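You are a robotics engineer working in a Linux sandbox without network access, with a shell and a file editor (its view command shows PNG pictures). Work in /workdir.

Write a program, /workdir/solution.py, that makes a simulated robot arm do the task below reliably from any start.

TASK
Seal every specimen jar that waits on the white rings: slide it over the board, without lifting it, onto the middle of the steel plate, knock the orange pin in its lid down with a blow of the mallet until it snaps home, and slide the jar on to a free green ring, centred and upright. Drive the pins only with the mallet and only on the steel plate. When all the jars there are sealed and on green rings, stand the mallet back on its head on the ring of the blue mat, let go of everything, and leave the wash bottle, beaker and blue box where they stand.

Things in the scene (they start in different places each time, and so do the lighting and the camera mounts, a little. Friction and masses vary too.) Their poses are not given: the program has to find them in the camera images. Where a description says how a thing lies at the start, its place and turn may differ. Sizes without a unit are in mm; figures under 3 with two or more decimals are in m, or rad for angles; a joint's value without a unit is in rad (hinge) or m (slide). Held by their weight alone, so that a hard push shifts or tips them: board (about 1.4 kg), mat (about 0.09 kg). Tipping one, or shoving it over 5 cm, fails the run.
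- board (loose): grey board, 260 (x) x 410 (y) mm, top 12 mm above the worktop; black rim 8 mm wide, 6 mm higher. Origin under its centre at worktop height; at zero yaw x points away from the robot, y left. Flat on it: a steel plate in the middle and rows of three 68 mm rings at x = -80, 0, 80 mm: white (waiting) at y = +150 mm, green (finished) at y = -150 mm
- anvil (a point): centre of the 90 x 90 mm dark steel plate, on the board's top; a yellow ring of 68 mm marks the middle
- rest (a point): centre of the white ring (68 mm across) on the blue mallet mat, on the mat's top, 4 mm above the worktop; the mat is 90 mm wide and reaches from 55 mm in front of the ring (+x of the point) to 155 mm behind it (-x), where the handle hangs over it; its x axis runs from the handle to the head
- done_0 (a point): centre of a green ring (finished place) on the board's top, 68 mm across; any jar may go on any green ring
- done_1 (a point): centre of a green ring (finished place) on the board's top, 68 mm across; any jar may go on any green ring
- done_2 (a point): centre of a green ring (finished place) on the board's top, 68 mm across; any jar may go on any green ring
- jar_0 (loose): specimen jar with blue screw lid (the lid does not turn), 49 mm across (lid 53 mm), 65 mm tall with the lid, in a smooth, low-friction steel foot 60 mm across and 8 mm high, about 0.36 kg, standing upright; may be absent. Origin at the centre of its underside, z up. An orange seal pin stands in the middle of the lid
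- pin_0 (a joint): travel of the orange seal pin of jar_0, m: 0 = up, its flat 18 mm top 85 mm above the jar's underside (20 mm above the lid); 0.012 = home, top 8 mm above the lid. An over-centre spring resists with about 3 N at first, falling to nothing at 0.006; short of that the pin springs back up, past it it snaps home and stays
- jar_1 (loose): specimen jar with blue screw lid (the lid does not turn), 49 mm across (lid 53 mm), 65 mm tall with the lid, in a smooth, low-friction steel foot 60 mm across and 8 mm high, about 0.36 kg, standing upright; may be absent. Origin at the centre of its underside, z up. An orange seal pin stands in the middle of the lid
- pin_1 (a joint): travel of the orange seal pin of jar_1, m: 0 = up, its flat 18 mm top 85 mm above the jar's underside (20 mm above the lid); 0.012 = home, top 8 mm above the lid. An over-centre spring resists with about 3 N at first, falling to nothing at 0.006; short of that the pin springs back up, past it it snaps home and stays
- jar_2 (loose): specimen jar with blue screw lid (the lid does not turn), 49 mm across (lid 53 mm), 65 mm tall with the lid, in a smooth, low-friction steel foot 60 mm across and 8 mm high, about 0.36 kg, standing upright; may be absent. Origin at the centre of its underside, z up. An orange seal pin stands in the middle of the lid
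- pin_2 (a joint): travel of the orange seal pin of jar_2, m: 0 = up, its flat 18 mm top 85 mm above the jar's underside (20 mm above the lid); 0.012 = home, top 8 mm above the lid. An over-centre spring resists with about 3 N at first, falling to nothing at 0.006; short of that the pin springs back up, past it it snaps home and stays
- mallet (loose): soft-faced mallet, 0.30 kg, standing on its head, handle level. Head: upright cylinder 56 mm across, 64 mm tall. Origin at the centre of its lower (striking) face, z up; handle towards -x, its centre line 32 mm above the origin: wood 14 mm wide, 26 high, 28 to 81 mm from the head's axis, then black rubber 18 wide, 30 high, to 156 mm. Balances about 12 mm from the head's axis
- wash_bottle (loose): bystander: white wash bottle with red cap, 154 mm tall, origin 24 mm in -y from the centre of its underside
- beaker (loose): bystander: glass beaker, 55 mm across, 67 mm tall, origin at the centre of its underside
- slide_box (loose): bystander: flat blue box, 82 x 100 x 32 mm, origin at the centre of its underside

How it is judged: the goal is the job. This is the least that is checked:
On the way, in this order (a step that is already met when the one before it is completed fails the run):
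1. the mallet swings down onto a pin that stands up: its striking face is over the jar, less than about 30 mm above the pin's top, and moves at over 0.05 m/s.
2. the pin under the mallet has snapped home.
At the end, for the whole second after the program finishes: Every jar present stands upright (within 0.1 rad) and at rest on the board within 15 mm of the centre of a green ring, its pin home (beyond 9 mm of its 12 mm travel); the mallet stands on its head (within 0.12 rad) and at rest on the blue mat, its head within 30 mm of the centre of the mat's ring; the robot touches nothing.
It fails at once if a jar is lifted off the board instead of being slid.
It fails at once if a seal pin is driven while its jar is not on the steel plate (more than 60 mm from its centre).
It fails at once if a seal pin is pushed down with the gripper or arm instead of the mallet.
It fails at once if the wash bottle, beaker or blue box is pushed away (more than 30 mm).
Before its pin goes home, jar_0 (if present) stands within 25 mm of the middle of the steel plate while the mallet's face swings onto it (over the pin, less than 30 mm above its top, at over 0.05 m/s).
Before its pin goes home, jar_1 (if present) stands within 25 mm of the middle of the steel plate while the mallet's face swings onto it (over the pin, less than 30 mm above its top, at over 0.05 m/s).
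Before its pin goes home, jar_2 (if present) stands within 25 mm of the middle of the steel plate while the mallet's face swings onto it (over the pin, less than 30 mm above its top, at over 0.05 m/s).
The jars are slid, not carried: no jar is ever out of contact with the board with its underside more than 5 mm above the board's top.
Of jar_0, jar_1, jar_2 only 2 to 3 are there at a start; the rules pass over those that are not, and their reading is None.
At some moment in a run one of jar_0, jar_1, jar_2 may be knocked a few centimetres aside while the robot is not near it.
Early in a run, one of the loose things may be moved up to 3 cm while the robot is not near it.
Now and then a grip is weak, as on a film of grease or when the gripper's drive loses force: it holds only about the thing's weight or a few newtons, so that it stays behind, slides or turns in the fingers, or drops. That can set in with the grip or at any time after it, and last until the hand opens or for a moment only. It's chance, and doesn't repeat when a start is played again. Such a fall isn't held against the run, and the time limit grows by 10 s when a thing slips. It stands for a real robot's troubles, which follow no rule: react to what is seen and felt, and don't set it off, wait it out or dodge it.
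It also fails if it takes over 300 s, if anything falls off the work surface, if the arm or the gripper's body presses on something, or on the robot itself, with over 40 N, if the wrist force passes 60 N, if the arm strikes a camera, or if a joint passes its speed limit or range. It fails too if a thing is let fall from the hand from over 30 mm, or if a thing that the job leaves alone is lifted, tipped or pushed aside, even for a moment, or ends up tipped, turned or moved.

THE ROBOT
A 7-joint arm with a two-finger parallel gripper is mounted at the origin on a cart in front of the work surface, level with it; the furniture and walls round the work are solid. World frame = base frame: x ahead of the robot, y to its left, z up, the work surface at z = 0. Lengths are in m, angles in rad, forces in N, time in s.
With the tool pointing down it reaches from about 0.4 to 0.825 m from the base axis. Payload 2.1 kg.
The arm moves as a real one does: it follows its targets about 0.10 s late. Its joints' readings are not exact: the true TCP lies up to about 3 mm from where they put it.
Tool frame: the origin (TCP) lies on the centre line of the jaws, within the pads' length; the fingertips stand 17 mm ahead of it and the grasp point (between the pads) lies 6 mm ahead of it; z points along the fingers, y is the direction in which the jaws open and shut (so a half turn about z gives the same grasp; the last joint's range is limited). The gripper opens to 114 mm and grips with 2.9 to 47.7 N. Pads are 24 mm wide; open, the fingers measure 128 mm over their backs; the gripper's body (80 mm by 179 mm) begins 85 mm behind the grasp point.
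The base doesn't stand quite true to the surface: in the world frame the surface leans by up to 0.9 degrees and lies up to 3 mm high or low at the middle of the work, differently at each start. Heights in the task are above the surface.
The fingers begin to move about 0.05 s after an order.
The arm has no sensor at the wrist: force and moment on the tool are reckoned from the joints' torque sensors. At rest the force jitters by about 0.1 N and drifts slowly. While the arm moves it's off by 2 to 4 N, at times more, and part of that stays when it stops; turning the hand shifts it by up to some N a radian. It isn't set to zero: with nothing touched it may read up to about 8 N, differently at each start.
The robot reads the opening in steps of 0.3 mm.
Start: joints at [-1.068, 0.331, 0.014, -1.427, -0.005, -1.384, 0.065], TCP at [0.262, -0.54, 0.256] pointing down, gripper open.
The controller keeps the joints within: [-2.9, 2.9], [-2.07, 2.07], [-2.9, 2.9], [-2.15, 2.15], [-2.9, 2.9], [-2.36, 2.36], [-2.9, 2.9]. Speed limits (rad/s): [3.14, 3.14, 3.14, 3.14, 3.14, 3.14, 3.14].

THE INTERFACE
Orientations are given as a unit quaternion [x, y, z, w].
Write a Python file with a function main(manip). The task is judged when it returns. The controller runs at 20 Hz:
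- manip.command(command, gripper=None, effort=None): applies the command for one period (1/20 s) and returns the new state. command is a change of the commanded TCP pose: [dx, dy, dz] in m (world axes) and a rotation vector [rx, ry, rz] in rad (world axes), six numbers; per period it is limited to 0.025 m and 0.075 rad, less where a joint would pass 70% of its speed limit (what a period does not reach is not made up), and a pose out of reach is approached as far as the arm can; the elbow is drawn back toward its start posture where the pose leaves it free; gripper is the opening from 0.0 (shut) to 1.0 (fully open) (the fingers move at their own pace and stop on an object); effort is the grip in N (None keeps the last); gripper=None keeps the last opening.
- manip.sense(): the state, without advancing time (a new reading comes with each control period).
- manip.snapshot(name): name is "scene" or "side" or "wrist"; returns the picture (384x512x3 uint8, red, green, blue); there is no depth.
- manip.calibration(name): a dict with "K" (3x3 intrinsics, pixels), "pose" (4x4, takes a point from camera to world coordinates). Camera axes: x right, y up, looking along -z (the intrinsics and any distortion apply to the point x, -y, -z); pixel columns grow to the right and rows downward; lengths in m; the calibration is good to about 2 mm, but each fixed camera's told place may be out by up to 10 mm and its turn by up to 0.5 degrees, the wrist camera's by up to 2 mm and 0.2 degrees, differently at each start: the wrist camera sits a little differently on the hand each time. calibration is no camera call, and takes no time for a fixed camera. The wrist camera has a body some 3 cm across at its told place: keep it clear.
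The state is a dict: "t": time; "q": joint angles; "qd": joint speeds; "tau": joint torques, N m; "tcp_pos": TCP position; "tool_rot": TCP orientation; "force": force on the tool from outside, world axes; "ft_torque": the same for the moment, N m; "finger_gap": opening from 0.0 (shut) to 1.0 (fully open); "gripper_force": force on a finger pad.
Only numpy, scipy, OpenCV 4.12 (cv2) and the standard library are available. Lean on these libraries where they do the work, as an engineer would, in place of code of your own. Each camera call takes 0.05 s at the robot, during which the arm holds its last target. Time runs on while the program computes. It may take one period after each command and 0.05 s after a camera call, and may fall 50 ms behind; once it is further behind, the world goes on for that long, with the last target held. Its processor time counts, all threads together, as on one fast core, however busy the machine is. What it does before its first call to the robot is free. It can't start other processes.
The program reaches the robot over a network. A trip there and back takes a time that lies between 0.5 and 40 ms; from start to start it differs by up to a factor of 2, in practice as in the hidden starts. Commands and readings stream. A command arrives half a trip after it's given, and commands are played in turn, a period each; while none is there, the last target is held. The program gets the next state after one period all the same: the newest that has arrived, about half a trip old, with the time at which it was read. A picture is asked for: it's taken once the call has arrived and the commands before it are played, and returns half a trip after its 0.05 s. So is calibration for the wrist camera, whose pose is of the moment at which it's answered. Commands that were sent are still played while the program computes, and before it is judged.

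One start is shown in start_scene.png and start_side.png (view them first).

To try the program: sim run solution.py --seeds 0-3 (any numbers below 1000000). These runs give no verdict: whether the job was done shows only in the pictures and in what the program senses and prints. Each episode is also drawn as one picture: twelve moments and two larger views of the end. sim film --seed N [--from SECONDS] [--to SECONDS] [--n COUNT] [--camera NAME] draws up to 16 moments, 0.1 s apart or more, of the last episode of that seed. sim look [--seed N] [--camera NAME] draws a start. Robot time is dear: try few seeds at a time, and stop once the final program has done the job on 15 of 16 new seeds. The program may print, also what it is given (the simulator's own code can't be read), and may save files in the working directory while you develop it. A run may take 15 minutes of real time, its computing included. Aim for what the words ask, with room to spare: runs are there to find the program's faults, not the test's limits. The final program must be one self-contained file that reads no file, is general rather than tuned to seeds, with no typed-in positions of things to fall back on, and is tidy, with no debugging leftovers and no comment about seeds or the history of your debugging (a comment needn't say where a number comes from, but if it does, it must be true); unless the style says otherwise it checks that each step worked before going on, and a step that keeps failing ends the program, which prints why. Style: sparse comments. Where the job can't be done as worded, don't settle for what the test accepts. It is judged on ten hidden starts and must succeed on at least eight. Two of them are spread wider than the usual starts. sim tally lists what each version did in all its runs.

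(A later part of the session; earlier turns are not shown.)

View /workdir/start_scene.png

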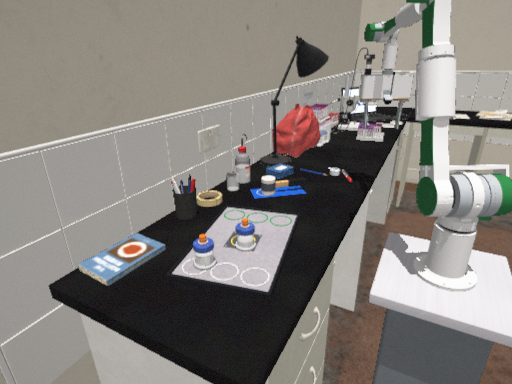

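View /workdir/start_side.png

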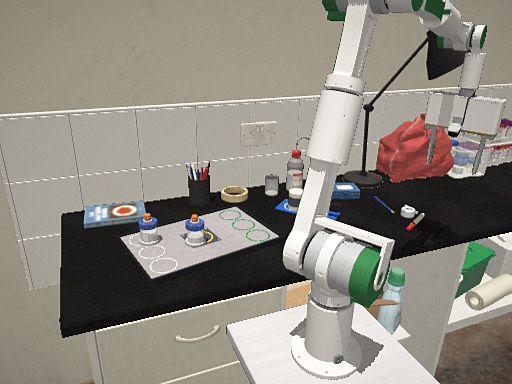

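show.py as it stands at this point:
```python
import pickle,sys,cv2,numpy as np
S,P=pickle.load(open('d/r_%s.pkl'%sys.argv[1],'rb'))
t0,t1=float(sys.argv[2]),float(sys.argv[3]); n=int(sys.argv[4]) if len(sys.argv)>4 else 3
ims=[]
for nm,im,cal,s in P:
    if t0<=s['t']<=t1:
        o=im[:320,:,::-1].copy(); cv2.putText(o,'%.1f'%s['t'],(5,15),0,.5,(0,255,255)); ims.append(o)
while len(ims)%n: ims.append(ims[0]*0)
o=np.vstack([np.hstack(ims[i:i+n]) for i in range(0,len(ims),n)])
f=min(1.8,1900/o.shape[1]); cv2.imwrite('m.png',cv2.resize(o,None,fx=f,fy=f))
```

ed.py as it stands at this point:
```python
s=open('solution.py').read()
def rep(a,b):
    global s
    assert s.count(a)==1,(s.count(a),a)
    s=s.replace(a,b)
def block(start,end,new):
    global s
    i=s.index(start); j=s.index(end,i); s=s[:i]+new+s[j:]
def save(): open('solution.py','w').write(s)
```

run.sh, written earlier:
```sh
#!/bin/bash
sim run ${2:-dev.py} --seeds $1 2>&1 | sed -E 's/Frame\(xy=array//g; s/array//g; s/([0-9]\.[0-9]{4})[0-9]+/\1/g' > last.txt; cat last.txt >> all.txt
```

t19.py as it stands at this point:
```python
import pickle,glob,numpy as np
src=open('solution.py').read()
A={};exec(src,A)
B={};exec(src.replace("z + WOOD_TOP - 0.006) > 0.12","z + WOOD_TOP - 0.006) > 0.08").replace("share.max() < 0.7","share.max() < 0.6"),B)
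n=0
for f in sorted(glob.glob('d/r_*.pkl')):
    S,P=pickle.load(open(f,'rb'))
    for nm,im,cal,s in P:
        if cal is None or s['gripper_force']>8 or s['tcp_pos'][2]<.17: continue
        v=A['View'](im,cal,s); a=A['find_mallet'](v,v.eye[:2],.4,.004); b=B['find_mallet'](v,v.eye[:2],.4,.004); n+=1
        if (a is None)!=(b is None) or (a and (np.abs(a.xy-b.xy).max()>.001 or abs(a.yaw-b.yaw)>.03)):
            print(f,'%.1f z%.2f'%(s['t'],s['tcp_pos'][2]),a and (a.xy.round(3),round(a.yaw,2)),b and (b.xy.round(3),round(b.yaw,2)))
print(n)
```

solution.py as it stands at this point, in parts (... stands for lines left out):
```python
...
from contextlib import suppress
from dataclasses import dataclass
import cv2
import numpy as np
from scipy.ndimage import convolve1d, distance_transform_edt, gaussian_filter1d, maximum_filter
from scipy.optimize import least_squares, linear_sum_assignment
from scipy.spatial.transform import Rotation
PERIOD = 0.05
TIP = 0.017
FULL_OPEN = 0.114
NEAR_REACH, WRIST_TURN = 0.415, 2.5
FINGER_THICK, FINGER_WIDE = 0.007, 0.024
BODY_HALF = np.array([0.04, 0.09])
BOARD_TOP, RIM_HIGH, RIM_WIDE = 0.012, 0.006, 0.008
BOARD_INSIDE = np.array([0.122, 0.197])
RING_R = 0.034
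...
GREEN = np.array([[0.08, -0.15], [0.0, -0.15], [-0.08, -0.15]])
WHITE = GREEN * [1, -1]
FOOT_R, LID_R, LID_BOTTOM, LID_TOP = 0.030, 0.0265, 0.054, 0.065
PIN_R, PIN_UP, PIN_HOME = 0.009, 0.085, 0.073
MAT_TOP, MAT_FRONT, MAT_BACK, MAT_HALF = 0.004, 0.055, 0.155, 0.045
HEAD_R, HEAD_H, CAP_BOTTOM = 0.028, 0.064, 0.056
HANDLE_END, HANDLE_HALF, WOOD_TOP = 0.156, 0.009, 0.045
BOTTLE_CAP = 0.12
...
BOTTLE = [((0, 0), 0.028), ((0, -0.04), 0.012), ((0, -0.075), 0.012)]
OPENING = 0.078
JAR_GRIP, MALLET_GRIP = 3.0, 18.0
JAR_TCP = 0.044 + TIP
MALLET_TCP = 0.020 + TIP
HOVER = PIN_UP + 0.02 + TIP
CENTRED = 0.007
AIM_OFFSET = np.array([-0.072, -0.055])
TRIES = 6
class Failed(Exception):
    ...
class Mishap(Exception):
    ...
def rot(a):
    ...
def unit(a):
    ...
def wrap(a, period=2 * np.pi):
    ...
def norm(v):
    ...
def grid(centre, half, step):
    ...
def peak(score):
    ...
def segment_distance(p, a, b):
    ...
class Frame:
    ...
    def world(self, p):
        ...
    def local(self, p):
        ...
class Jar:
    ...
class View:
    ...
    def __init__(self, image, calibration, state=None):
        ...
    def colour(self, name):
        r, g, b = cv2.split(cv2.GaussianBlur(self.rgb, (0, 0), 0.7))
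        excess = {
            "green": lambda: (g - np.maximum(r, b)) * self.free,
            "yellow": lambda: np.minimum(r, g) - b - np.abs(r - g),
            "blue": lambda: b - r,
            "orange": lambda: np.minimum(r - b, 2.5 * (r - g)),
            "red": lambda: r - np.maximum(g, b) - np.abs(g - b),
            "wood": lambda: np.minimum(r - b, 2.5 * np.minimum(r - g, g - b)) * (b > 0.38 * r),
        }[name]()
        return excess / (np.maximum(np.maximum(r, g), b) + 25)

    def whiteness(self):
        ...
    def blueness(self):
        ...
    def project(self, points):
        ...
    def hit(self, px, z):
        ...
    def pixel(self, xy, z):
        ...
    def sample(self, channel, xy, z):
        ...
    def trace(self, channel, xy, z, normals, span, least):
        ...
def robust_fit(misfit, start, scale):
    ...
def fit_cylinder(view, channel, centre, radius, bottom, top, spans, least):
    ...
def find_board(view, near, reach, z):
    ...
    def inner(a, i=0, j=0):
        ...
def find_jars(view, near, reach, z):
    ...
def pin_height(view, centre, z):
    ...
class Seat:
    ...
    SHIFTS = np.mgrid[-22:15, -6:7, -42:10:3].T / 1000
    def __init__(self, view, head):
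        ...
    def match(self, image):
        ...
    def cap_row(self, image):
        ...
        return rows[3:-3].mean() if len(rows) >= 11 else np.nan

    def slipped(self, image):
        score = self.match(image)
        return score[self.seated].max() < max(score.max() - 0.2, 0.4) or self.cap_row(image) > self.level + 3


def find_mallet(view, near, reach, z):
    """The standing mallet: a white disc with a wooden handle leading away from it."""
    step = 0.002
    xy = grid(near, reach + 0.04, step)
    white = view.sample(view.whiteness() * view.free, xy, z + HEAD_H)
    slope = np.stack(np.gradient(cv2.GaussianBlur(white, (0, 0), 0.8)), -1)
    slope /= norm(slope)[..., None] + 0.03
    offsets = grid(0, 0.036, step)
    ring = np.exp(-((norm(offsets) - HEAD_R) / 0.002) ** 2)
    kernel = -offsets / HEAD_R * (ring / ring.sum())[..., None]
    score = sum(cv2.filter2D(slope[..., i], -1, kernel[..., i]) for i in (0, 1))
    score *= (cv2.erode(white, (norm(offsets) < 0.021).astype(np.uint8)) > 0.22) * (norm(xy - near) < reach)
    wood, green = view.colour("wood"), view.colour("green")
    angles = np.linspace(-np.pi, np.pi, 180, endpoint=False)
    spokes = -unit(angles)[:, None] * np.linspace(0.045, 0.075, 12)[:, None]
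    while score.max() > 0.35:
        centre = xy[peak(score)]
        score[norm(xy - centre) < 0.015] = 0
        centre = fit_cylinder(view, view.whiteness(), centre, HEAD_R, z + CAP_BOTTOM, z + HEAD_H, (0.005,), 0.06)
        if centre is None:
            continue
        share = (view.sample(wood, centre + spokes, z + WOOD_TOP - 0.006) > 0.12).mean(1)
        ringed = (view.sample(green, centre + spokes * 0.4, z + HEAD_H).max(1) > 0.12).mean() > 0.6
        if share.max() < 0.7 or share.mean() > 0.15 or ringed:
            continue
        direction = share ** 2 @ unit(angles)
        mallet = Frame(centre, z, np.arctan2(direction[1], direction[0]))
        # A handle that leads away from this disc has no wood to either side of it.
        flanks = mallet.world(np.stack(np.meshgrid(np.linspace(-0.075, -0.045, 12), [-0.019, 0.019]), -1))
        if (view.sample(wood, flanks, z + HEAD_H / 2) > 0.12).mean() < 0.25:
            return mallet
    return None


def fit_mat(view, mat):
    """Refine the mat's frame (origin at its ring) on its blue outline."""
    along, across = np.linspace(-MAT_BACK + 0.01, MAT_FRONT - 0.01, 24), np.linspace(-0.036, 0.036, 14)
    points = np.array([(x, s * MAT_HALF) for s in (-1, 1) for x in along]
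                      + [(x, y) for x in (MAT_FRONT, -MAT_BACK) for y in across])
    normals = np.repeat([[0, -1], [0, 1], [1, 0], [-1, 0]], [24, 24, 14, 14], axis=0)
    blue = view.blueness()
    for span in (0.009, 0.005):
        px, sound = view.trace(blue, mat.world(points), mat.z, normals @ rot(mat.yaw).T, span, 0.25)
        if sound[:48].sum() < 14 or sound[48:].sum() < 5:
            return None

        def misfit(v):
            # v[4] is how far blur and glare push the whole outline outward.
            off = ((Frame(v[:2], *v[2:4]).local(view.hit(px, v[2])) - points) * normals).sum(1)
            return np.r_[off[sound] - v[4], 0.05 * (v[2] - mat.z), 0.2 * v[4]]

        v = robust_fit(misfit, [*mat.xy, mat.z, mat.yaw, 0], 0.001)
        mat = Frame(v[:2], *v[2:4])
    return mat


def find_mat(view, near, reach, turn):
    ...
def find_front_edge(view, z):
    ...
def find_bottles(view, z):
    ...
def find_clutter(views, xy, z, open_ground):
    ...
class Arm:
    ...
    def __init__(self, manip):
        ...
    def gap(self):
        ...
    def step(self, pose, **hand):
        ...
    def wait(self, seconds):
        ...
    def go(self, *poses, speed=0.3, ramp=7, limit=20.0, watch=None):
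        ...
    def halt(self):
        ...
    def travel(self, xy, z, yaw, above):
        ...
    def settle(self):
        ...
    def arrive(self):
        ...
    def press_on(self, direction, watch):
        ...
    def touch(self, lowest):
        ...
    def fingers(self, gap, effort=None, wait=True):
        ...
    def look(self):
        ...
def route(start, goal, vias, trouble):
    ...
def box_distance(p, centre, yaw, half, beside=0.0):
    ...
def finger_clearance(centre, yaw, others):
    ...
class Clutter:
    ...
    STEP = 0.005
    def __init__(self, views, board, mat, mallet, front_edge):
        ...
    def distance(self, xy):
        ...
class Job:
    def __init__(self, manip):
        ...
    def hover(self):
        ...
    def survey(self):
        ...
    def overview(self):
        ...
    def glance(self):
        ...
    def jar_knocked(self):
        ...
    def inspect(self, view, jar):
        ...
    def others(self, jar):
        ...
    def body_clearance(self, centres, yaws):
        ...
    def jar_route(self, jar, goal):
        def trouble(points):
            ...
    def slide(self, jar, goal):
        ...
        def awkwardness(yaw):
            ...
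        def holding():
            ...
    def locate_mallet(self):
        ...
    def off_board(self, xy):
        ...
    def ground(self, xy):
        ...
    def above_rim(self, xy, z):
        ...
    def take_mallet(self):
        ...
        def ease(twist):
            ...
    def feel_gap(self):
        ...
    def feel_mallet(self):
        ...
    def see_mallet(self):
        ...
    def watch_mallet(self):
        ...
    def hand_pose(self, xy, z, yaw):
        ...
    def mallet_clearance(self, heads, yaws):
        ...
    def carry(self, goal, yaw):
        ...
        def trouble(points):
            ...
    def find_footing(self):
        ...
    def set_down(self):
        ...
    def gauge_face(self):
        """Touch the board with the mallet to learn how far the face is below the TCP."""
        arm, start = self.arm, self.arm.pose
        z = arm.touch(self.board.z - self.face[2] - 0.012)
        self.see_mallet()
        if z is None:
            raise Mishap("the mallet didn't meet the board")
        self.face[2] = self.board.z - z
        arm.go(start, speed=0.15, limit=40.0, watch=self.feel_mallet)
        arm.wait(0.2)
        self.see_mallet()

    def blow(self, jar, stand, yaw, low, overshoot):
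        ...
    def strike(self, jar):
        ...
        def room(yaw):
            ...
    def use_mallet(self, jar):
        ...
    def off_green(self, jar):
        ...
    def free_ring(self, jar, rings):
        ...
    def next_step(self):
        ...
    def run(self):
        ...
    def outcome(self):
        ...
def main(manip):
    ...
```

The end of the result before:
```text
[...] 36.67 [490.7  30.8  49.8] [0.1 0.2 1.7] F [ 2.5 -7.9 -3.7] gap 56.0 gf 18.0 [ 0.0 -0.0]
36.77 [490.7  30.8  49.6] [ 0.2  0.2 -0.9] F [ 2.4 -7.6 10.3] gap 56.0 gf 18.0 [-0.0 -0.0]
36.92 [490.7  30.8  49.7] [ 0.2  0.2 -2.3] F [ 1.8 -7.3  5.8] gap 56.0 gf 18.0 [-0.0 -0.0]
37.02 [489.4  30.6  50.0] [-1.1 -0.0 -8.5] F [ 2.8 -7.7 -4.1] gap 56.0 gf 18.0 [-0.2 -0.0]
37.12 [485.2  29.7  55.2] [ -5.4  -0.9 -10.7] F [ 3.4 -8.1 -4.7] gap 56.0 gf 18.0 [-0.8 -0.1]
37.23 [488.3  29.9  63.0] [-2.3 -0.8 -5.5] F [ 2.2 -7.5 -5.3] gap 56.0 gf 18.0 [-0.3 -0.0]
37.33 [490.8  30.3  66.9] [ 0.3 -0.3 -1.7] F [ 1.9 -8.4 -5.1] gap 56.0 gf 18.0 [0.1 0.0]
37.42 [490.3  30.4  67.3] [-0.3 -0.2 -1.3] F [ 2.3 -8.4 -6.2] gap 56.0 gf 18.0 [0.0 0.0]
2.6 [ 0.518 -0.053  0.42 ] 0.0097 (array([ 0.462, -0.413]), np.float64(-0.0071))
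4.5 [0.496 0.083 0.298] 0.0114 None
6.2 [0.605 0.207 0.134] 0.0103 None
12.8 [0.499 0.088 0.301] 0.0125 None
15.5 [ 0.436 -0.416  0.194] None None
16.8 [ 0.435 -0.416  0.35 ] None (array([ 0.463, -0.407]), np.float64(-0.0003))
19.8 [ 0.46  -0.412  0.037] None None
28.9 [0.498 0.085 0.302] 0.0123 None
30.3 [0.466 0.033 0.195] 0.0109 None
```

```bash
cd /workdir && cat > t20.py <<'EOF'
from solution import *
import pickle,glob,sys
for f in sorted(glob.glob('d/r_*.pkl')):
    S,P=pickle.load(open(f,'rb'))
    V=[(s['t'],View(im,cal,s)) for n,im,cal,s in P if cal is not None and s['gripper_force']<2]
    if len(V)<6: continue
    v=V[0][1]; b=find_board(v,v.eye[:2],.3,.012)
    if not b: continue
    z=b.z-.008; m=find_mallet(v,v.eye[:2],.5,z); mat=m and find_mat(v,m,.07,np.pi)
    if not mat: continue
    print(f[4:10],mat.xy.round(2),'prior %.1f survey %.1f:'%(z*1e3,mat.z*1e3),end=' ')
    for t,v in V[1:]:
        if norm(v.tcp[:2]-mat.xy)<.04 and v.tcp[2]>.15:
            out=[]
            for z0 in (z-.012,z,z+.012):
                a=find_mat(v,Frame(mat.xy,z0,mat.yaw),.045,.5); out.append('%.0f'%(a.z*1e3) if a else '-')
            print('[%.2f %s %s]'%(v.tcp[2],'/'.join(out),''.join('y' if find_mallet(v,mat.xy,.06,z+d) else 'n' for d in (-.018,-.012,-.006,0,.006,.012,.018))),end=' ')
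    print()
EOF
python3 t20.py | cut -c1-260; python3 show.py 121997 15 20 3
```

View /workdir/m.png

```text
085607 [ 0.49 -0.36] prior 1.3 survey -4.9: [0.19 -4/-4/-4 yyyyyyy] [0.19 -4/-4/-4 yyyyyyy] [0.19 -4/-4/-4 yyyyyyy] [0.19 -4/-4/-4 yyyyyyy] [0.19 -4/-4/-4 yyyyyyy] [0.19 -4/-4/-4 yyyyyyy] 
093878 [ 0.49 -0.36] prior 6.8 survey 0.5: [0.20 5/5/5 yyyyyyy] [0.20 5/5/5 yyyyyyy] [0.20 5/5/5 yyyyyyy] [0.20 5/4/4 yyyyyyy] [0.20 5/5/5 yyyyyyy] 
095793 [ 0.54 -0.35] prior 5.1 survey -2.9: [0.16 4/4/4 yyyyyyy] [0.15 5/5/5 yyyyyyy] [0.16 5/5/5 yyyyyyy] [0.16 4/4/4 yyyyyyy] [0.16 4/4/4 yyyyyyy] [0.16 3/3/3 yyyyyyy] 
098073 [ 0.52 -0.35] prior 4.5 survey -1.2: [0.20 2/2/2 yyyyyyy] [0.20 1/1/1 yyyyyyy] [0.19 1/1/1 yyyyyyy] [0.19 1/1/1 yyyyyyy] [0.20 1/1/1 yyyyyyy] [0.20 2/2/1 yyyyyyy] [0.20 1/1/1 yyyyyyy] 
098189 [ 0.62 -0.33] prior 6.2 survey -4.0: [0.20 -1/-1/-1 yyyyyyy] [0.20 -3/-3/-3 yyyyyyy] [0.20 -2/-2/16 yyyyyyy] [0.20 -2/-2/-2 yyyyyyy] [0.20 -1/-1/-1 yyyyyyy] [0.20 -2/-2/-2 yyyyyyy] 
098309 [ 0.52 -0.3 ] prior 3.1 survey -2.5: [0.15 -2/-3/13 yyyyyyy] [0.15 -4/-4/-4 yyyyyyy] [0.15 -3/-3/-3 yyyyyyy] [0.15 -3/-3/13 yyyyyyy] 
099934 [ 0.46 -0.39] prior 1.3 survey -6.5: [0.19 -5/-5/-5 yyyyyyy] [0.19 -5/-5/-5 yyyyyyy] [0.19 -6/-6/-6 yyyyyyy] [0.19 -4/-4/-4 yyyyyyy] [0.19 -5/-5/-5 yyyyyyy] [0.19 -5/-5/-5 yyyyyyy] [0.19 -5/-5/-5 yyyyyyy] 
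102768 [ 0.49 -0.25] prior 1.4 survey 12.2: [0.19 -3/-3/-3 yyyyyyy] [0.19 -4/-4/-4 yyyyyyy] [0.19 -3/-3/-3 yyyyyyy] [0.19 -3/-3/-3 yyyyyyy] 
102885 [ 0.54 -0.35] prior 2.3 survey -10.2: [0.15 -5/-5/-6 yyyyyyy] [0.15 -4/-3/-3 yyyyyyy] [0.15 -5/-5/-5 yyyyyyy] [0.15 -3/-3/-3 yyyyyyy] [0.15 -6/-6/13 yyyyyyy] [0.15 -4/-4/-4 yyyyyyy] 
104802 [ 0.56 -0.34] prior 4.9 survey -2.5: [0.16 3/9/15 yyyyyyy] [0.16 7/7/7 yyyyyyy] [0.16 7/7/7 yyyyyyy] [0.16 7/7/7 yyyyyyy] [0.16 6/6/6 yyyyyyy] [0.16 6/6/6 yyyyyyy] [0.16 6/6/6 yyyyyyy] 
105751 [ 0.46 -0.39] prior 5.8 survey 1.2: [0.16 3/3/3 yyyyyyy] [0.16 3/4/3 yyyyyyy] [0.16 3/3/3 yyyyyyy] [0.16 3/3/3 yyyyyyy] [0.16 2/2/2 yyyyyyy] [0.16 4/4/4 yyyyyyy] 
120483 [ 0.61 -0.24] prior 3.8 survey 3.0: [0.20 5/5/5 yyyyyyy] 
121305 [ 0.46 -0.25] prior 6.8 survey 9.3: [0.16 8/8/8 yyyyyyy] [0.16 7/7/7 yyyyyyy] [0.16 8/8/8 yyyyyyy] [0.16 8/7/7 yyyyyyy] [0.16 7/7/7 yyyyyyy] [0.16 8/8/8 yyyyyyy] 
121997 [ 0.46 -0.41] prior 1.7 survey -7.1: [0.19 2/2/2 nnnnnnn] [0.35 -0/-1/-0 yyyyyyy] [0.19 2/1/1 nnnnnnn] [0.35 0/-0/-0 yyyyyyy] [0.19 2/2/2 nnnnnnn] [0.35 -0/-0/-0 yyyyyyy] [0.19 2/3/3 nnnnnnn] [0.35 -2/-1/-1 yyyyyyy] 
123471 [ 0.56 -0.45] prior 1.4 survey -9.2: [0.19 3/3/3 yyyyyyy] 
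129837 [ 0.58 -0.34] prior 6.2 survey -3.7: [0.16 3/9/16 yyyyyyy] [0.16 5/5/5 yyyyyyy] [0.16 5/5/5 yyyyyyy] [0.16 6/6/6 yyyyyyy]
```

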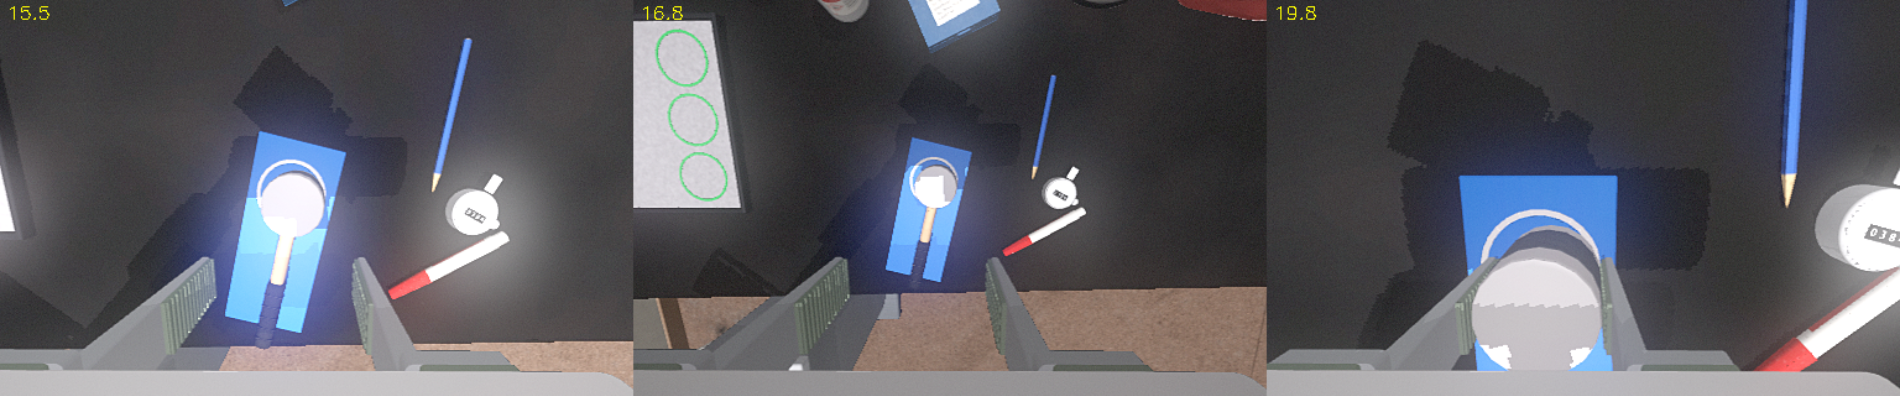

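```bash
cd /workdir && cat > t21.py <<'EOF'
import pickle,glob,numpy as np,cv2
src=open('solution.py').read()
A={};exec(src,A)
S,P=pickle.load(open('d/r_121997.pkl','rb'))
for n,im,cal,s in P:
    if cal is not None and (abs(s['t']-15.5)<.1 or abs(s['t']-16.8)<.1):
        v=A['View'](im,cal,s); m=A['Frame'](np.array([.4605,-.412]),.003,-.26); xy=m.world(np.c_[-np.linspace(.035,.08,10),np.zeros(10)][None])
        for i in range(3): print(v.sample(v.rgb[...,i],xy,.045).round())
old='np.minimum(r - b, 2.5 * np.minimum(r - g, g - b)) * (b > 0.38 * r)'
new='np.where(r > 245, 2.5 * (r - b) * (g > b), np.minimum(r - b, 2.5 * np.minimum(r - g, g - b))) * (b > 0.38 * r)'
B={};exec(src.replace(old,new),B)
n=0
for f in sorted(glob.glob('d/r_*.pkl')):
    S,P=pickle.load(open(f,'rb'))
    for nm,im,cal,s in P:
        if cal is None or s['gripper_force']>8 or s['tcp_pos'][2]<.15: continue
        v=A['View'](im,cal,s); a=A['find_mallet'](v,v.eye[:2],.4,.004); b=B['find_mallet'](B['View'](im,cal,s),v.eye[:2],.4,.004); n+=1
        if (a is None)!=(b is None) or (a and (np.abs(a.xy-b.xy).max()>.001 or abs(a.yaw-b.yaw)>.03)):
            print(f,'%.1f z%.2f'%(s['t'],s['tcp_pos'][2]),a and (a.xy.round(3),round(a.yaw,2)),b and (b.xy.round(3),round(b.yaw,2)))
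print(n)
EOF
python3 t21.py
```

```text
[[255. 255. 255. 255. 255. 255. 255. 255. 255. 255.]]
[[255. 255. 255. 255. 255. 255. 255. 255. 255. 255.]]
[[255. 255. 255. 255. 248. 248. 242. 241. 240. 241.]]
[[254. 255. 255. 255. 255. 255. 255. 255. 255. 255.]]
[[239. 243. 242. 242. 241. 242. 232. 232. 234. 240.]]
[[207. 211. 211. 209. 209. 209. 202. 201. 202. 206.]]
d/r_098309.pkl 30.0 z0.15 (array([ 0.515, -0.306]), np.float64(0.44)) (array([ 0.515, -0.306]), np.float64(0.41))
d/r_098309.pkl 50.4 z0.15 (array([ 0.515, -0.306]), np.float64(0.45)) (array([ 0.515, -0.306]), np.float64(0.41))
d/r_098309.pkl 67.7 z0.15 (array([ 0.516, -0.305]), np.float64(0.43)) (array([ 0.516, -0.305]), np.float64(0.39))
d/r_120483.pkl 72.6 z0.35 (array([0.712, 0.223]), np.float64(-1.75)) (array([0.712, 0.223]), np.float64(-1.8))
d/r_120483.pkl 82.0 z0.35 (array([0.714, 0.221]), np.float64(-1.67)) (array([0.714, 0.221]), np.float64(-1.73))
d/r_129837.pkl 4.4 z0.31 (array([0.711, 0.234]), np.float64(-2.09)) None
d/r_129837.pkl 10.5 z0.30 None (array([0.76 , 0.232]), np.float64(-1.29))
d/r_129837.pkl 33.6 z0.31 None (array([0.763, 0.234]), np.float64(-1.21))
d/r_129837.pkl 56.3 z0.30 (array([0.713, 0.236]), np.float64(-2.1)) (array([0.763, 0.234]), np.float64(-1.22))
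d/r_129837.pkl 79.3 z0.31 None (array([0.763, 0.234]), np.float64(-1.2))
321
```

```bash
cd /workdir && cp solution.py old_87.py && python3 - <<'EOF'
from ed import *
rep('''def find_mallet(view, near, reach, z):
''','''def find_handle(view, wood, centre, z):
    """The mallet's frame if a handle leads away from a head at `centre`, else None."""
    angles = np.linspace(-np.pi, np.pi, 180, endpoint=False)
    spokes = -unit(angles)[:, None] * np.linspace(0.045, 0.075, 12)[:, None]
    share = (view.sample(wood, centre + spokes, z + WOOD_TOP - 0.006) > 0.12).mean(1)
    ringed = (view.sample(view.colour("green"), centre + spokes * 0.4, z + HEAD_H).max(1) > 0.12).mean() > 0.6
    if share.max() < 0.7 or share.mean() > 0.15 or ringed:
        return None
    direction = share ** 2 @ unit(angles)
    mallet = Frame(centre, z, np.arctan2(direction[1], direction[0]))
    # A handle that leads away from this head has no wood to either side of it.
    flanks = mallet.world(np.stack(np.meshgrid(np.linspace(-0.075, -0.045, 12), [-0.019, 0.019]), -1))
    return mallet if (view.sample(wood, flanks, z + HEAD_H / 2) > 0.12).mean() < 0.25 else None


def find_mallet(view, near, reach, z):
''')
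block('''    wood, green = view.colour("wood"), view.colour("green")''','def fit_mat(','''    wood = view.colour("wood")
    # Glare can bleach the handle white, which is only trusted close to the expected place.
    bleached = np.maximum(wood, (view.rgb[..., :2].min(2) > 235) & (reach < 0.1))
    while score.max() > 0.35:
        centre = xy[peak(score)]
        score[norm(xy - centre) < 0.015] = 0
        centre = fit_cylinder(view, view.whiteness(), centre, HEAD_R, z + CAP_BOTTOM, z + HEAD_H, (0.005,), 0.06)
        if centre is None:
            continue
        mallet = find_handle(view, wood, centre, z) or find_handle(view, bleached, centre, z)
        if mallet:
            return mallet
    return None


''')
rep("self.board.z - self.face[2] - 0.012)","self.board.z - self.face[2] - 0.018)")
save()
EOF
cat > t22.py <<'EOF'
import pickle,glob,numpy as np
A={};exec(open('old_87.py').read(),A)
B={};exec(open('solution.py').read(),B)
n=0
for f in sorted(glob.glob('d/r_*.pkl')):
    S,P=pickle.load(open(f,'rb'))
    for nm,im,cal,s in P:
        if cal is None or s['gripper_force']>8 or s['tcp_pos'][2]<.14: continue
        v=A['View'](im,cal,s)
        for near,r in ((v.eye[:2],.4),(v.tcp[:2]+[.025,0],.06)):
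            a=A['find_mallet'](v,near,r,.004); b=B['find_mallet'](v,near,r,.004); n+=1
            if (a is None)!=(b is None) or (a and (np.abs(a.xy-b.xy).max()>.001 or abs(a.yaw-b.yaw)>.03)) or (f[4:10]=='121997' and b and r<.1):
                print(f,r,'%.1f z%.2f'%(s['t'],s['tcp_pos'][2]),a and (a.xy.round(4),round(a.yaw,2)),b and (b.xy.round(4),round(b.yaw,2)))
print(n)
EOF
python3 t22.py; awk 'length>120' solution.py; md5sum solution.py; ./run.sh 500 solution.py; cat last.txt
```

```text
d/r_095793.pkl 0.4 33.1 z0.30 None (array([0.7127, 0.2339]), np.float64(-2.13))
d/r_121997.pkl 0.06 15.5 z0.19 None (array([ 0.461 , -0.4128]), np.float64(-0.26))
d/r_121997.pkl 0.06 16.8 z0.35 (array([ 0.4608, -0.4129]), np.float64(-0.26)) (array([ 0.4608, -0.4129]), np.float64(-0.26))
d/r_121997.pkl 0.06 31.6 z0.35 (array([0.4905, 0.0304]), np.float64(-0.09)) (array([0.4905, 0.0304]), np.float64(-0.09))
d/r_121997.pkl 0.06 49.1 z0.19 None (array([ 0.4619, -0.4068]), np.float64(-0.22))
d/r_121997.pkl 0.06 50.4 z0.35 (array([ 0.4617, -0.4072]), np.float64(-0.21)) (array([ 0.4617, -0.4072]), np.float64(-0.21))
d/r_121997.pkl 0.06 71.8 z0.19 None (array([ 0.4622, -0.4071]), np.float64(-0.22))
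d/r_121997.pkl 0.06 73.1 z0.35 (array([ 0.4618, -0.4075]), np.float64(-0.22)) (array([ 0.4618, -0.4075]), np.float64(-0.22))
d/r_121997.pkl 0.06 87.7 z0.35 (array([0.4908, 0.0303]), np.float64(-0.05)) (array([0.4908, 0.0303]), np.float64(-0.05))
d/r_121997.pkl 0.06 105.1 z0.19 None (array([ 0.4619, -0.407 ]), np.float64(-0.22))
d/r_121997.pkl 0.06 106.4 z0.35 (array([ 0.4617, -0.4074]), np.float64(-0.22)) (array([ 0.4617, -0.4074]), np.float64(-0.22))
d/r_129837.pkl 0.06 4.4 z0.31 None (array([0.5529, 0.0408]), np.float64(-1.54))
642
b5f99d2b6e30570bb09fe2afb3d3c4ae  solution.py
seed 500: ran (90.98 s, 1.47 s of it while the program computed)
  peaks (forces smoothed over 0.04 s; joint_speed as a share of its limit): {'wrist_N': 12.61, 'joint_speed': 0.31}
  printed:
      4.5 s: slide to the plate
     12.8 s: strike
     39.4 s: slide to a green ring
     47.6 s: slide to the plate
     55.4 s: strike
     81.6 s: slide to a green ring
    done: 2 jars sealed, within 4 mm of their rings' centres, mallet within 0 mm; the board has moved 1 mm, the mat 7 mm
seed 500 drawn, picture: /workdir/pics/film_89_500.png
1 run
```

```bash
cd /workdir && for r in 600-603 604-607; do ./run.sh $r solution.py; grep -v "s: slide\|s: strike\|drawn\|printed" last.txt; cp last.txt final_$r.txt; done
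```

```text
seed 600: ran (141.34 s, 2.36 s of it while the program computed)
  peaks (forces smoothed over 0.04 s; joint_speed as a share of its limit): {'wrist_N': 13.24, 'joint_speed': 0.31}
     18.5 s: the mallet slid in the fingers
     26.8 s: the grip on the mallet went weak
    done: 3 jars sealed, within 4 mm of their rings' centres, mallet within 1 mm; the board has moved 1 mm, the mat 3 mm
seed 601: ran (91.18 s, 1.49 s of it while the program computed)
  peaks (forces smoothed over 0.04 s; joint_speed as a share of its limit): {'wrist_N': 13.9, 'joint_speed': 0.35}
    done: 2 jars sealed, within 2 mm of their rings' centres, mallet within 0 mm; the board has moved 1 mm, the mat 6 mm
seed 602: ran (90.57 s, 1.47 s of it while the program computed)
  peaks (forces smoothed over 0.04 s; joint_speed as a share of its limit): {'wrist_N': 10.12, 'joint_speed': 0.32}
    done: 2 jars sealed, within 4 mm of their rings' centres, mallet within 1 mm; the board has moved 0 mm, the mat 4 mm
seed 603: ran (85.02 s, 1.46 s of it while the program computed)
  peaks (forces smoothed over 0.04 s; joint_speed as a share of its limit): {'wrist_N': 13.58, 'joint_speed': 0.32}
    done: 2 jars sealed, within 3 mm of their rings' centres, mallet within 1 mm; the board has moved 1 mm, the mat 1 mm
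4 run
seed 604: ran (87.88 s, 1.52 s of it while the program computed)
  peaks (forces smoothed over 0.04 s; joint_speed as a share of its limit): {'wrist_N': 11.83, 'joint_speed': 0.32}
    done: 2 jars sealed, within 3 mm of their rings' centres, mallet within 1 mm; the board has moved 1 mm, the mat 5 mm
seed 605: ran (93.07 s, 1.48 s of it while the program computed)
  peaks (forces smoothed over 0.04 s; joint_speed as a share of its limit): {'wrist_N': 11.8, 'joint_speed': 0.33}
    done: 2 jars sealed, within 5 mm of their rings' centres, mallet within 0 mm; the board has moved 2 mm, the mat 2 mm
seed 606: ran (120.78 s, 1.93 s of it while the program computed)
  peaks (forces smoothed over 0.04 s; joint_speed as a share of its limit): {'wrist_N': 10.95, 'joint_speed': 0.37}
    done: 3 jars sealed, within 3 mm of their rings' centres, mallet within 1 mm; the board has moved 0 mm, the mat 3 mm
seed 607: ran (127.82 s, 1.92 s of it while the program computed)
  peaks (forces smoothed over 0.04 s; joint_speed as a share of its limit): {'wrist_N': 12.71, 'joint_speed': 0.33}
    done: 3 jars sealed, within 2 mm of their rings' centres, mallet within 1 mm; the board has moved 1 mm, the mat 3 mm
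4 run
```

```bash
cd /workdir && for r in 608-611 612-615; do ./run.sh $r solution.py; grep -v "s: slide\|s: strike\|drawn\|printed" last.txt; cp last.txt final_$r.txt; done; md5sum solution.py; sim tally | tail -30
```

```text
seed 608: ran (84.06 s, 1.42 s of it while the program computed)
  peaks (forces smoothed over 0.04 s; joint_speed as a share of its limit): {'wrist_N': 12.94, 'joint_speed': 0.31}
    done: 2 jars sealed, within 4 mm of their rings' centres, mallet within 1 mm; the board has moved 1 mm, the mat 1 mm
seed 609: ran (127.41 s, 2.01 s of it while the program computed)
  peaks (forces smoothed over 0.04 s; joint_speed as a share of its limit): {'wrist_N': 13.66, 'joint_speed': 0.29}
    done: 3 jars sealed, within 4 mm of their rings' centres, mallet within 2 mm; the board has moved 2 mm, the mat 6 mm
seed 610: ran (143.86 s, 2.27 s of it while the program computed)
  peaks (forces smoothed over 0.04 s; joint_speed as a share of its limit): {'wrist_N': 11.17, 'joint_speed': 0.3}
    done: 3 jars sealed, within 3 mm of their rings' centres, mallet within 1 mm; the board has moved 1 mm, the mat 4 mm
seed 611: ran (84.67 s, 1.46 s of it while the program computed)
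  peaks (forces smoothed over 0.04 s; joint_speed as a share of its limit): {'wrist_N': 10.73, 'joint_speed': 0.33}
    done: 2 jars sealed, within 2 mm of their rings' centres, mallet within 1 mm; the board has moved 0 mm, the mat 3 mm
4 run
seed 612: ran (82.08 s, 1.36 s of it while the program computed)
  peaks (forces smoothed over 0.04 s; joint_speed as a share of its limit): {'wrist_N': 13.15, 'joint_speed': 0.34}
    done: 2 jars sealed, within 2 mm of their rings' centres, mallet within 1 mm; the board has moved 1 mm, the mat 4 mm
seed 613: ran (89.38 s, 1.37 s of it while the program computed)
  peaks (forces smoothed over 0.04 s; joint_speed as a share of its limit): {'wrist_N': 14.12, 'joint_speed': 0.3}
    done: 2 jars sealed, within 3 mm of their rings' centres, mallet within 1 mm; the board has moved 1 mm, the mat 4 mm
seed 614: ran (88.06 s, 1.4 s of it while the program computed)
  peaks (forces smoothed over 0.04 s; joint_speed as a share of its limit): {'wrist_N': 10.73, 'joint_speed': 0.29}
    done: 2 jars sealed, within 4 mm of their rings' centres, mallet within 1 mm; the board has moved 2 mm, the mat 3 mm
seed 615: ran (89.58 s, 1.47 s of it while the program computed)
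  peaks (forces smoothed over 0.04 s; joint_speed as a share of its limit): {'wrist_N': 10.74, 'joint_speed': 0.3}
    done: 2 jars sealed, within 3 mm of their rings' centres, mallet within 1 mm; the board has moved 1 mm, the mat 3 mm
4 run
b5f99d2b6e30570bb09fe2afb3d3c4ae  solution.py
versions 1-14: 48 runs
version 15, dev.py: 2 runs, on seeds 203,234; peak wrist force 15 N, highest fall 83 mm, largest shift of a thing to be left alone 0 mm
version 16, solution.py: 4 runs, on seeds 300-303; peak wrist force 12 N, highest fall 0 mm, largest shift of a thing to be left alone 0 mm
version 17, dev.py: 1 runs, on seeds 301; peak wrist force 7 N, highest fall 0 mm, largest shift of a thing to be left alone 0 mm
version 18, solution.py: 1 runs, on seeds 301; peak wrist force 8 N, highest fall 0 mm, largest shift of a thing to be left alone 0 mm
version 19, dev.py: 2 runs, on seeds 304-305; peak wrist force 16 N, highest fall 1 mm, largest shift of a thing to be left alone 0 mm
version 20, dev.py: 2 runs, on seeds 304-305; peak wrist force 16 N, highest fall 7 mm, largest shift of a thing to be left alone 0 mm
version 21, solution.py: 16 runs, on seeds 400-415; peak wrist force 16 N, highest fall 0 mm, largest shift of a thing to be left alone 0 mm
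version 22, dev.py: 1 runs, on seeds 406; peak wrist force 14 N, highest fall 0 mm, largest shift of a thing to be left alone 0 mm
version 23, dev.py: 2 runs, on seeds 305,406; peak wrist force 13 N, highest fall 1 mm, largest shift of a thing to be left alone 0 mm
version 24, solution.py: 8 runs, on seeds 500-507; peak wrist force 15 N, highest fall 0 mm, largest shift of a thing to be left alone 0 mm
version 25, dev.py: 1 runs, on seeds 500; peak wrist force 10 N, highest fall 0 mm, largest shift of a thing to be left alone 0 mm
version 26, solution.py as it stands: 17 runs, on seeds 500,600-615; peak wrist force 14 N, highest fall 0 mm, largest shift of a thing to be left alone 0 mm
```

```bash
cd /workdir && python3 - <<'EOF'
import cv2,glob,numpy as np,re
T=[]
for s in range(600,616):
    im=cv2.imread(glob.glob('pics/film_*_%d.png'%s)[0]); o=cv2.resize(im[675:1010,:600],(480,268),interpolation=cv2.INTER_AREA)
    a=np.hstack([im[60:190,60:240],im[510:640,960:1140]]); a=cv2.resize(a,(480,173))
    o=np.vstack([o,a]); cv2.putText(o,str(s),(400,20),0,.7,(0,255,255),2); T.append(o)
cv2.imwrite('m.png',np.vstack([np.hstack(T[i:i+4]) for i in range(0,16,4)]))
txt=''.join(open(f).read() for f in sorted(glob.glob('final_6*.txt')))
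for b in re.split(r'(?=seed \d+: ran)',txt)[1:]:
    n=int(re.search(r'done: (\d)',b).group(1))
    print(b[:8],n,'extra slides',b.count('s: slide')+b.count('clear the')-2*n,'extra strikes',b.count('s: strike')-n)
EOF
grep -n "#" solution.py; wc -l solution.py; grep -n "open(\|pickle\|seed" solution.py
```

View /workdir/m.png

```text
seed 600 3 extra slides 0 extra strikes 2
seed 601 2 extra slides 1 extra strikes 0
seed 602 2 extra slides 0 extra strikes 0
seed 603 2 extra slides 0 extra strikes 0
seed 604 2 extra slides 1 extra strikes 0
seed 605 2 extra slides 0 extra strikes 0
seed 606 3 extra slides 0 extra strikes 0
seed 607 3 extra slides 0 extra strikes 0
seed 608 2 extra slides 0 extra strikes 0
seed 609 3 extra slides 0 extra strikes 0
seed 610 3 extra slides 0 extra strikes 0
seed 611 2 extra slides 0 extra strikes 0
seed 612 2 extra slides 0 extra strikes 0
seed 613 2 extra slides 0 extra strikes 0
seed 614 2 extra slides 1 extra strikes 0
seed 615 2 extra slides 1 extra strikes 0
21:# Far ring first: the near side stays open for the mallet.
30:# The wash bottle at the height of the gripper's body: (offset from its axis, radius) of shoulder and spout.
102:# ---------------------------------------------------------------- vision
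184:        # The outline is the top edge on the far side and the bottom edge on the near side.
271:        # Doubled angles make an edge count the same whichever of its sides is the brighter.
310:    # A handle that leads away from this head has no wood to either side of it.
328:    # Glare can bleach the handle white, which is only trusted close to the expected place.
355:            # v[4] is how far blur and glare push the whole outline outward.
413:# ---------------------------------------------------------------- motion
479:                # Most of a small error is joint friction, which the arm works off by itself.
572:# ---------------------------------------------------------------- the job
581:        # Set at each grip of the mallet: how it sits in the hand, and how it looked then.
674:            # Jaws along the way push the jar with a pad's face instead of dragging it by friction.
697:        # The hand sinks faster than the surface can lean, so the light grip only ever presses the jar down.
995 solution.py
```

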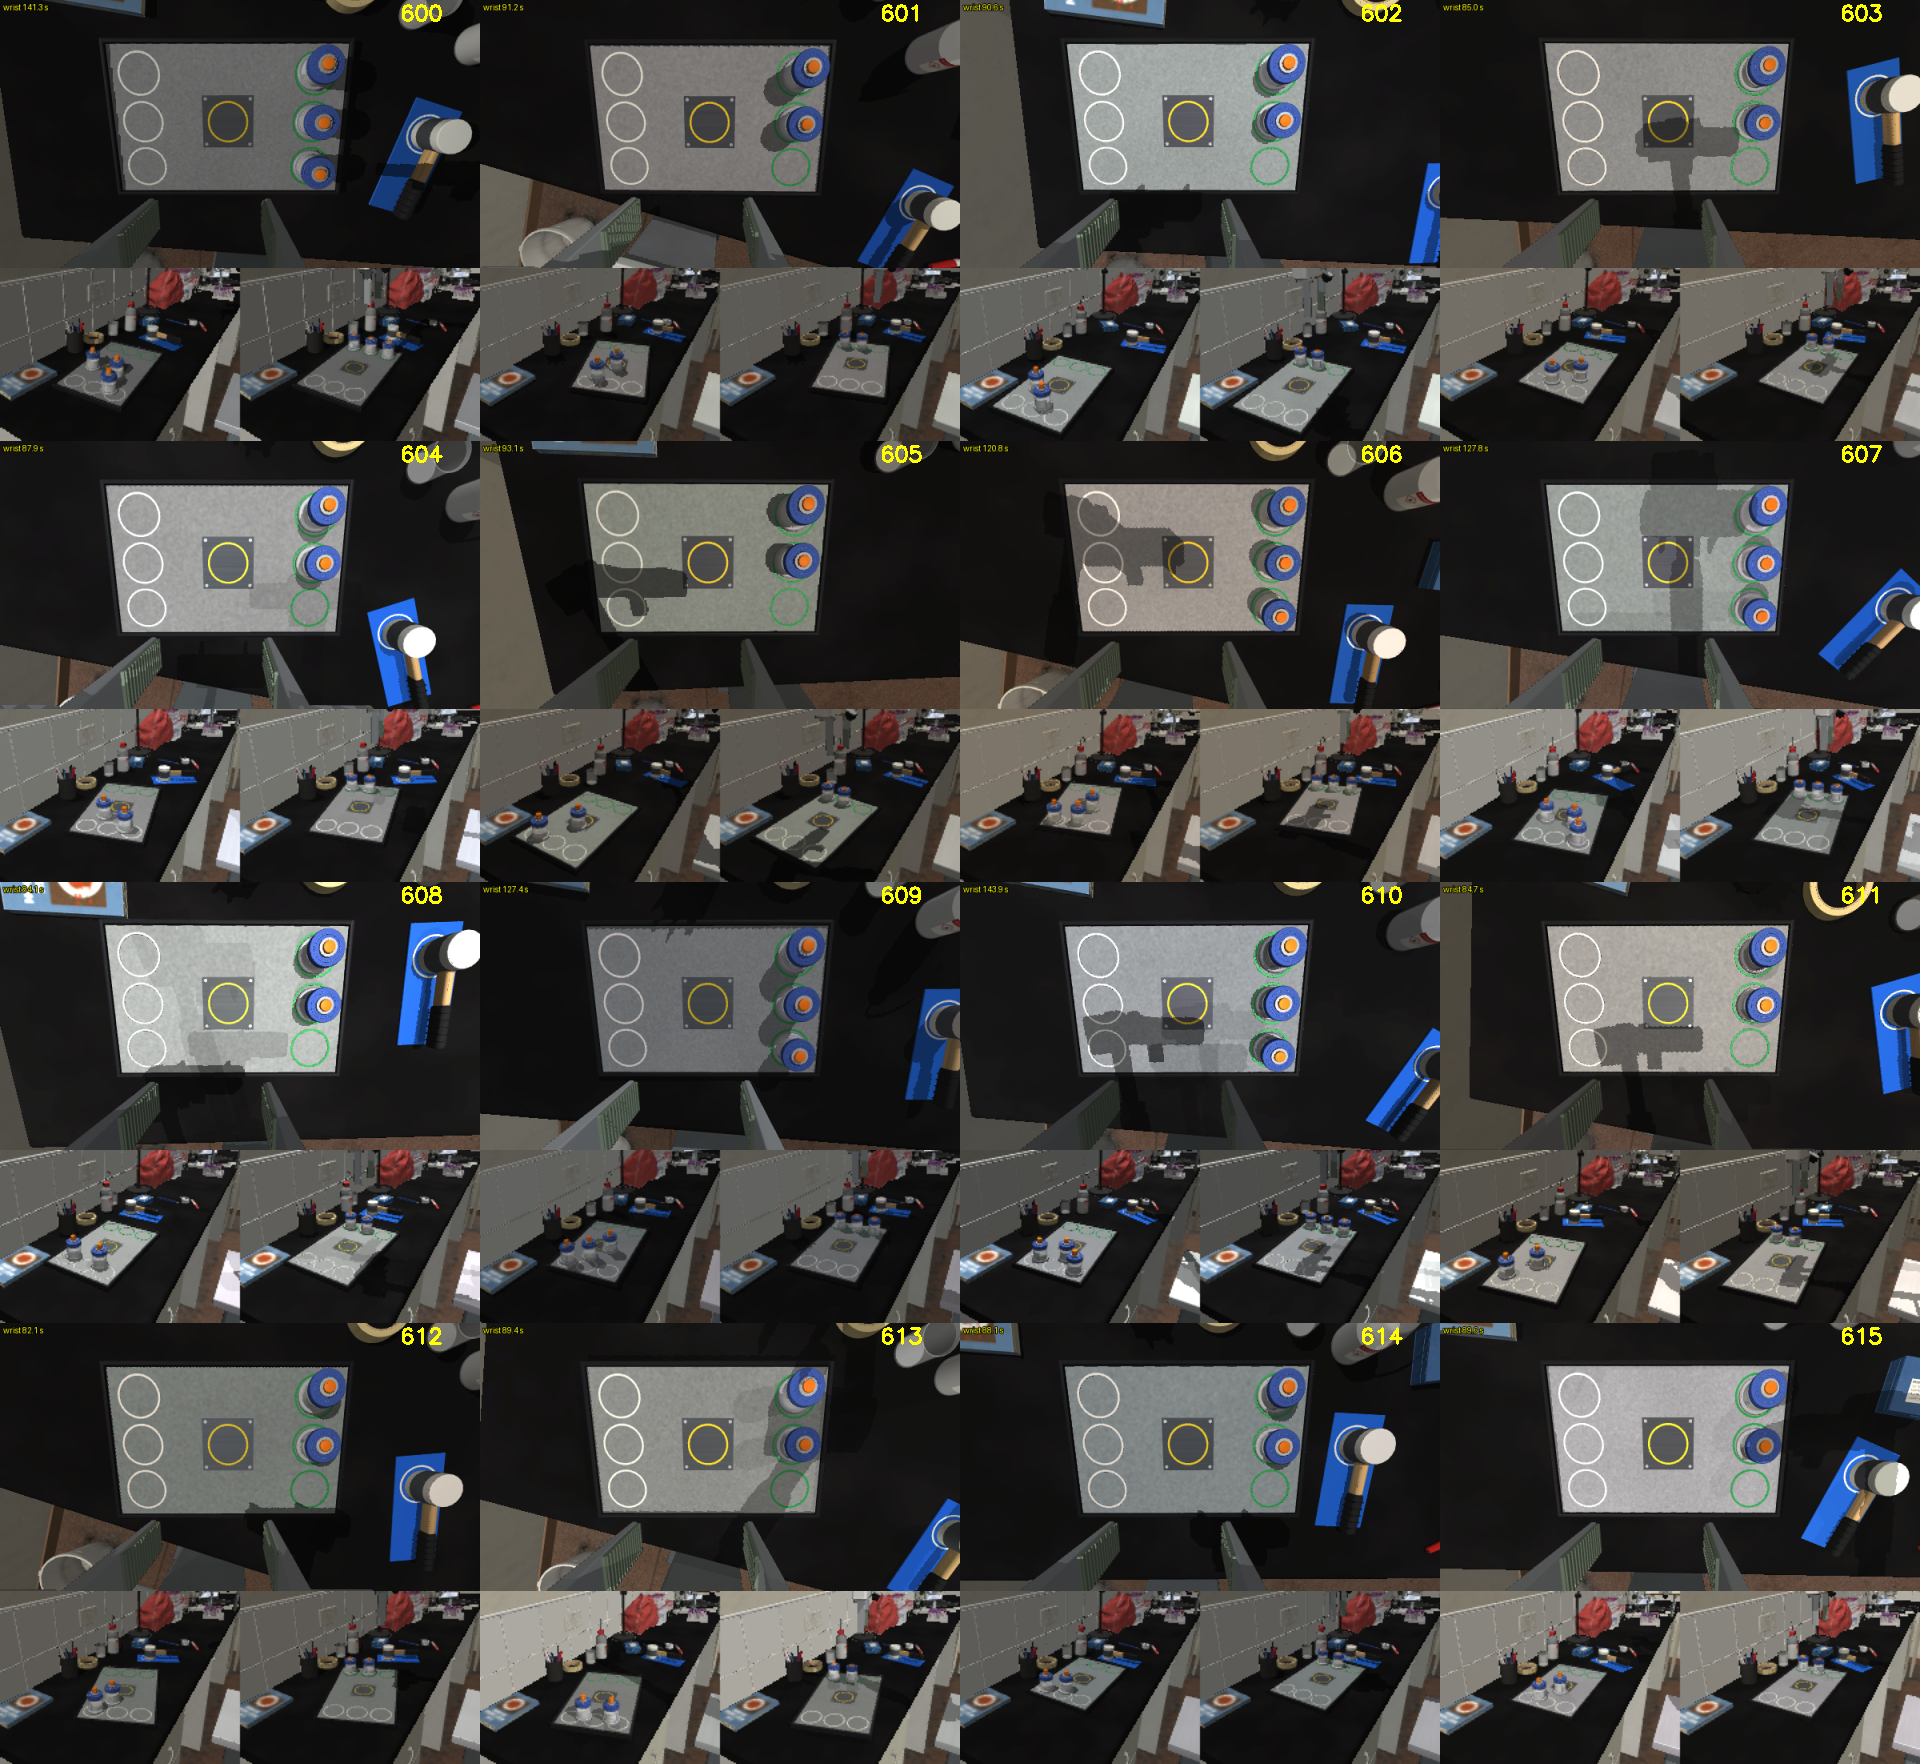

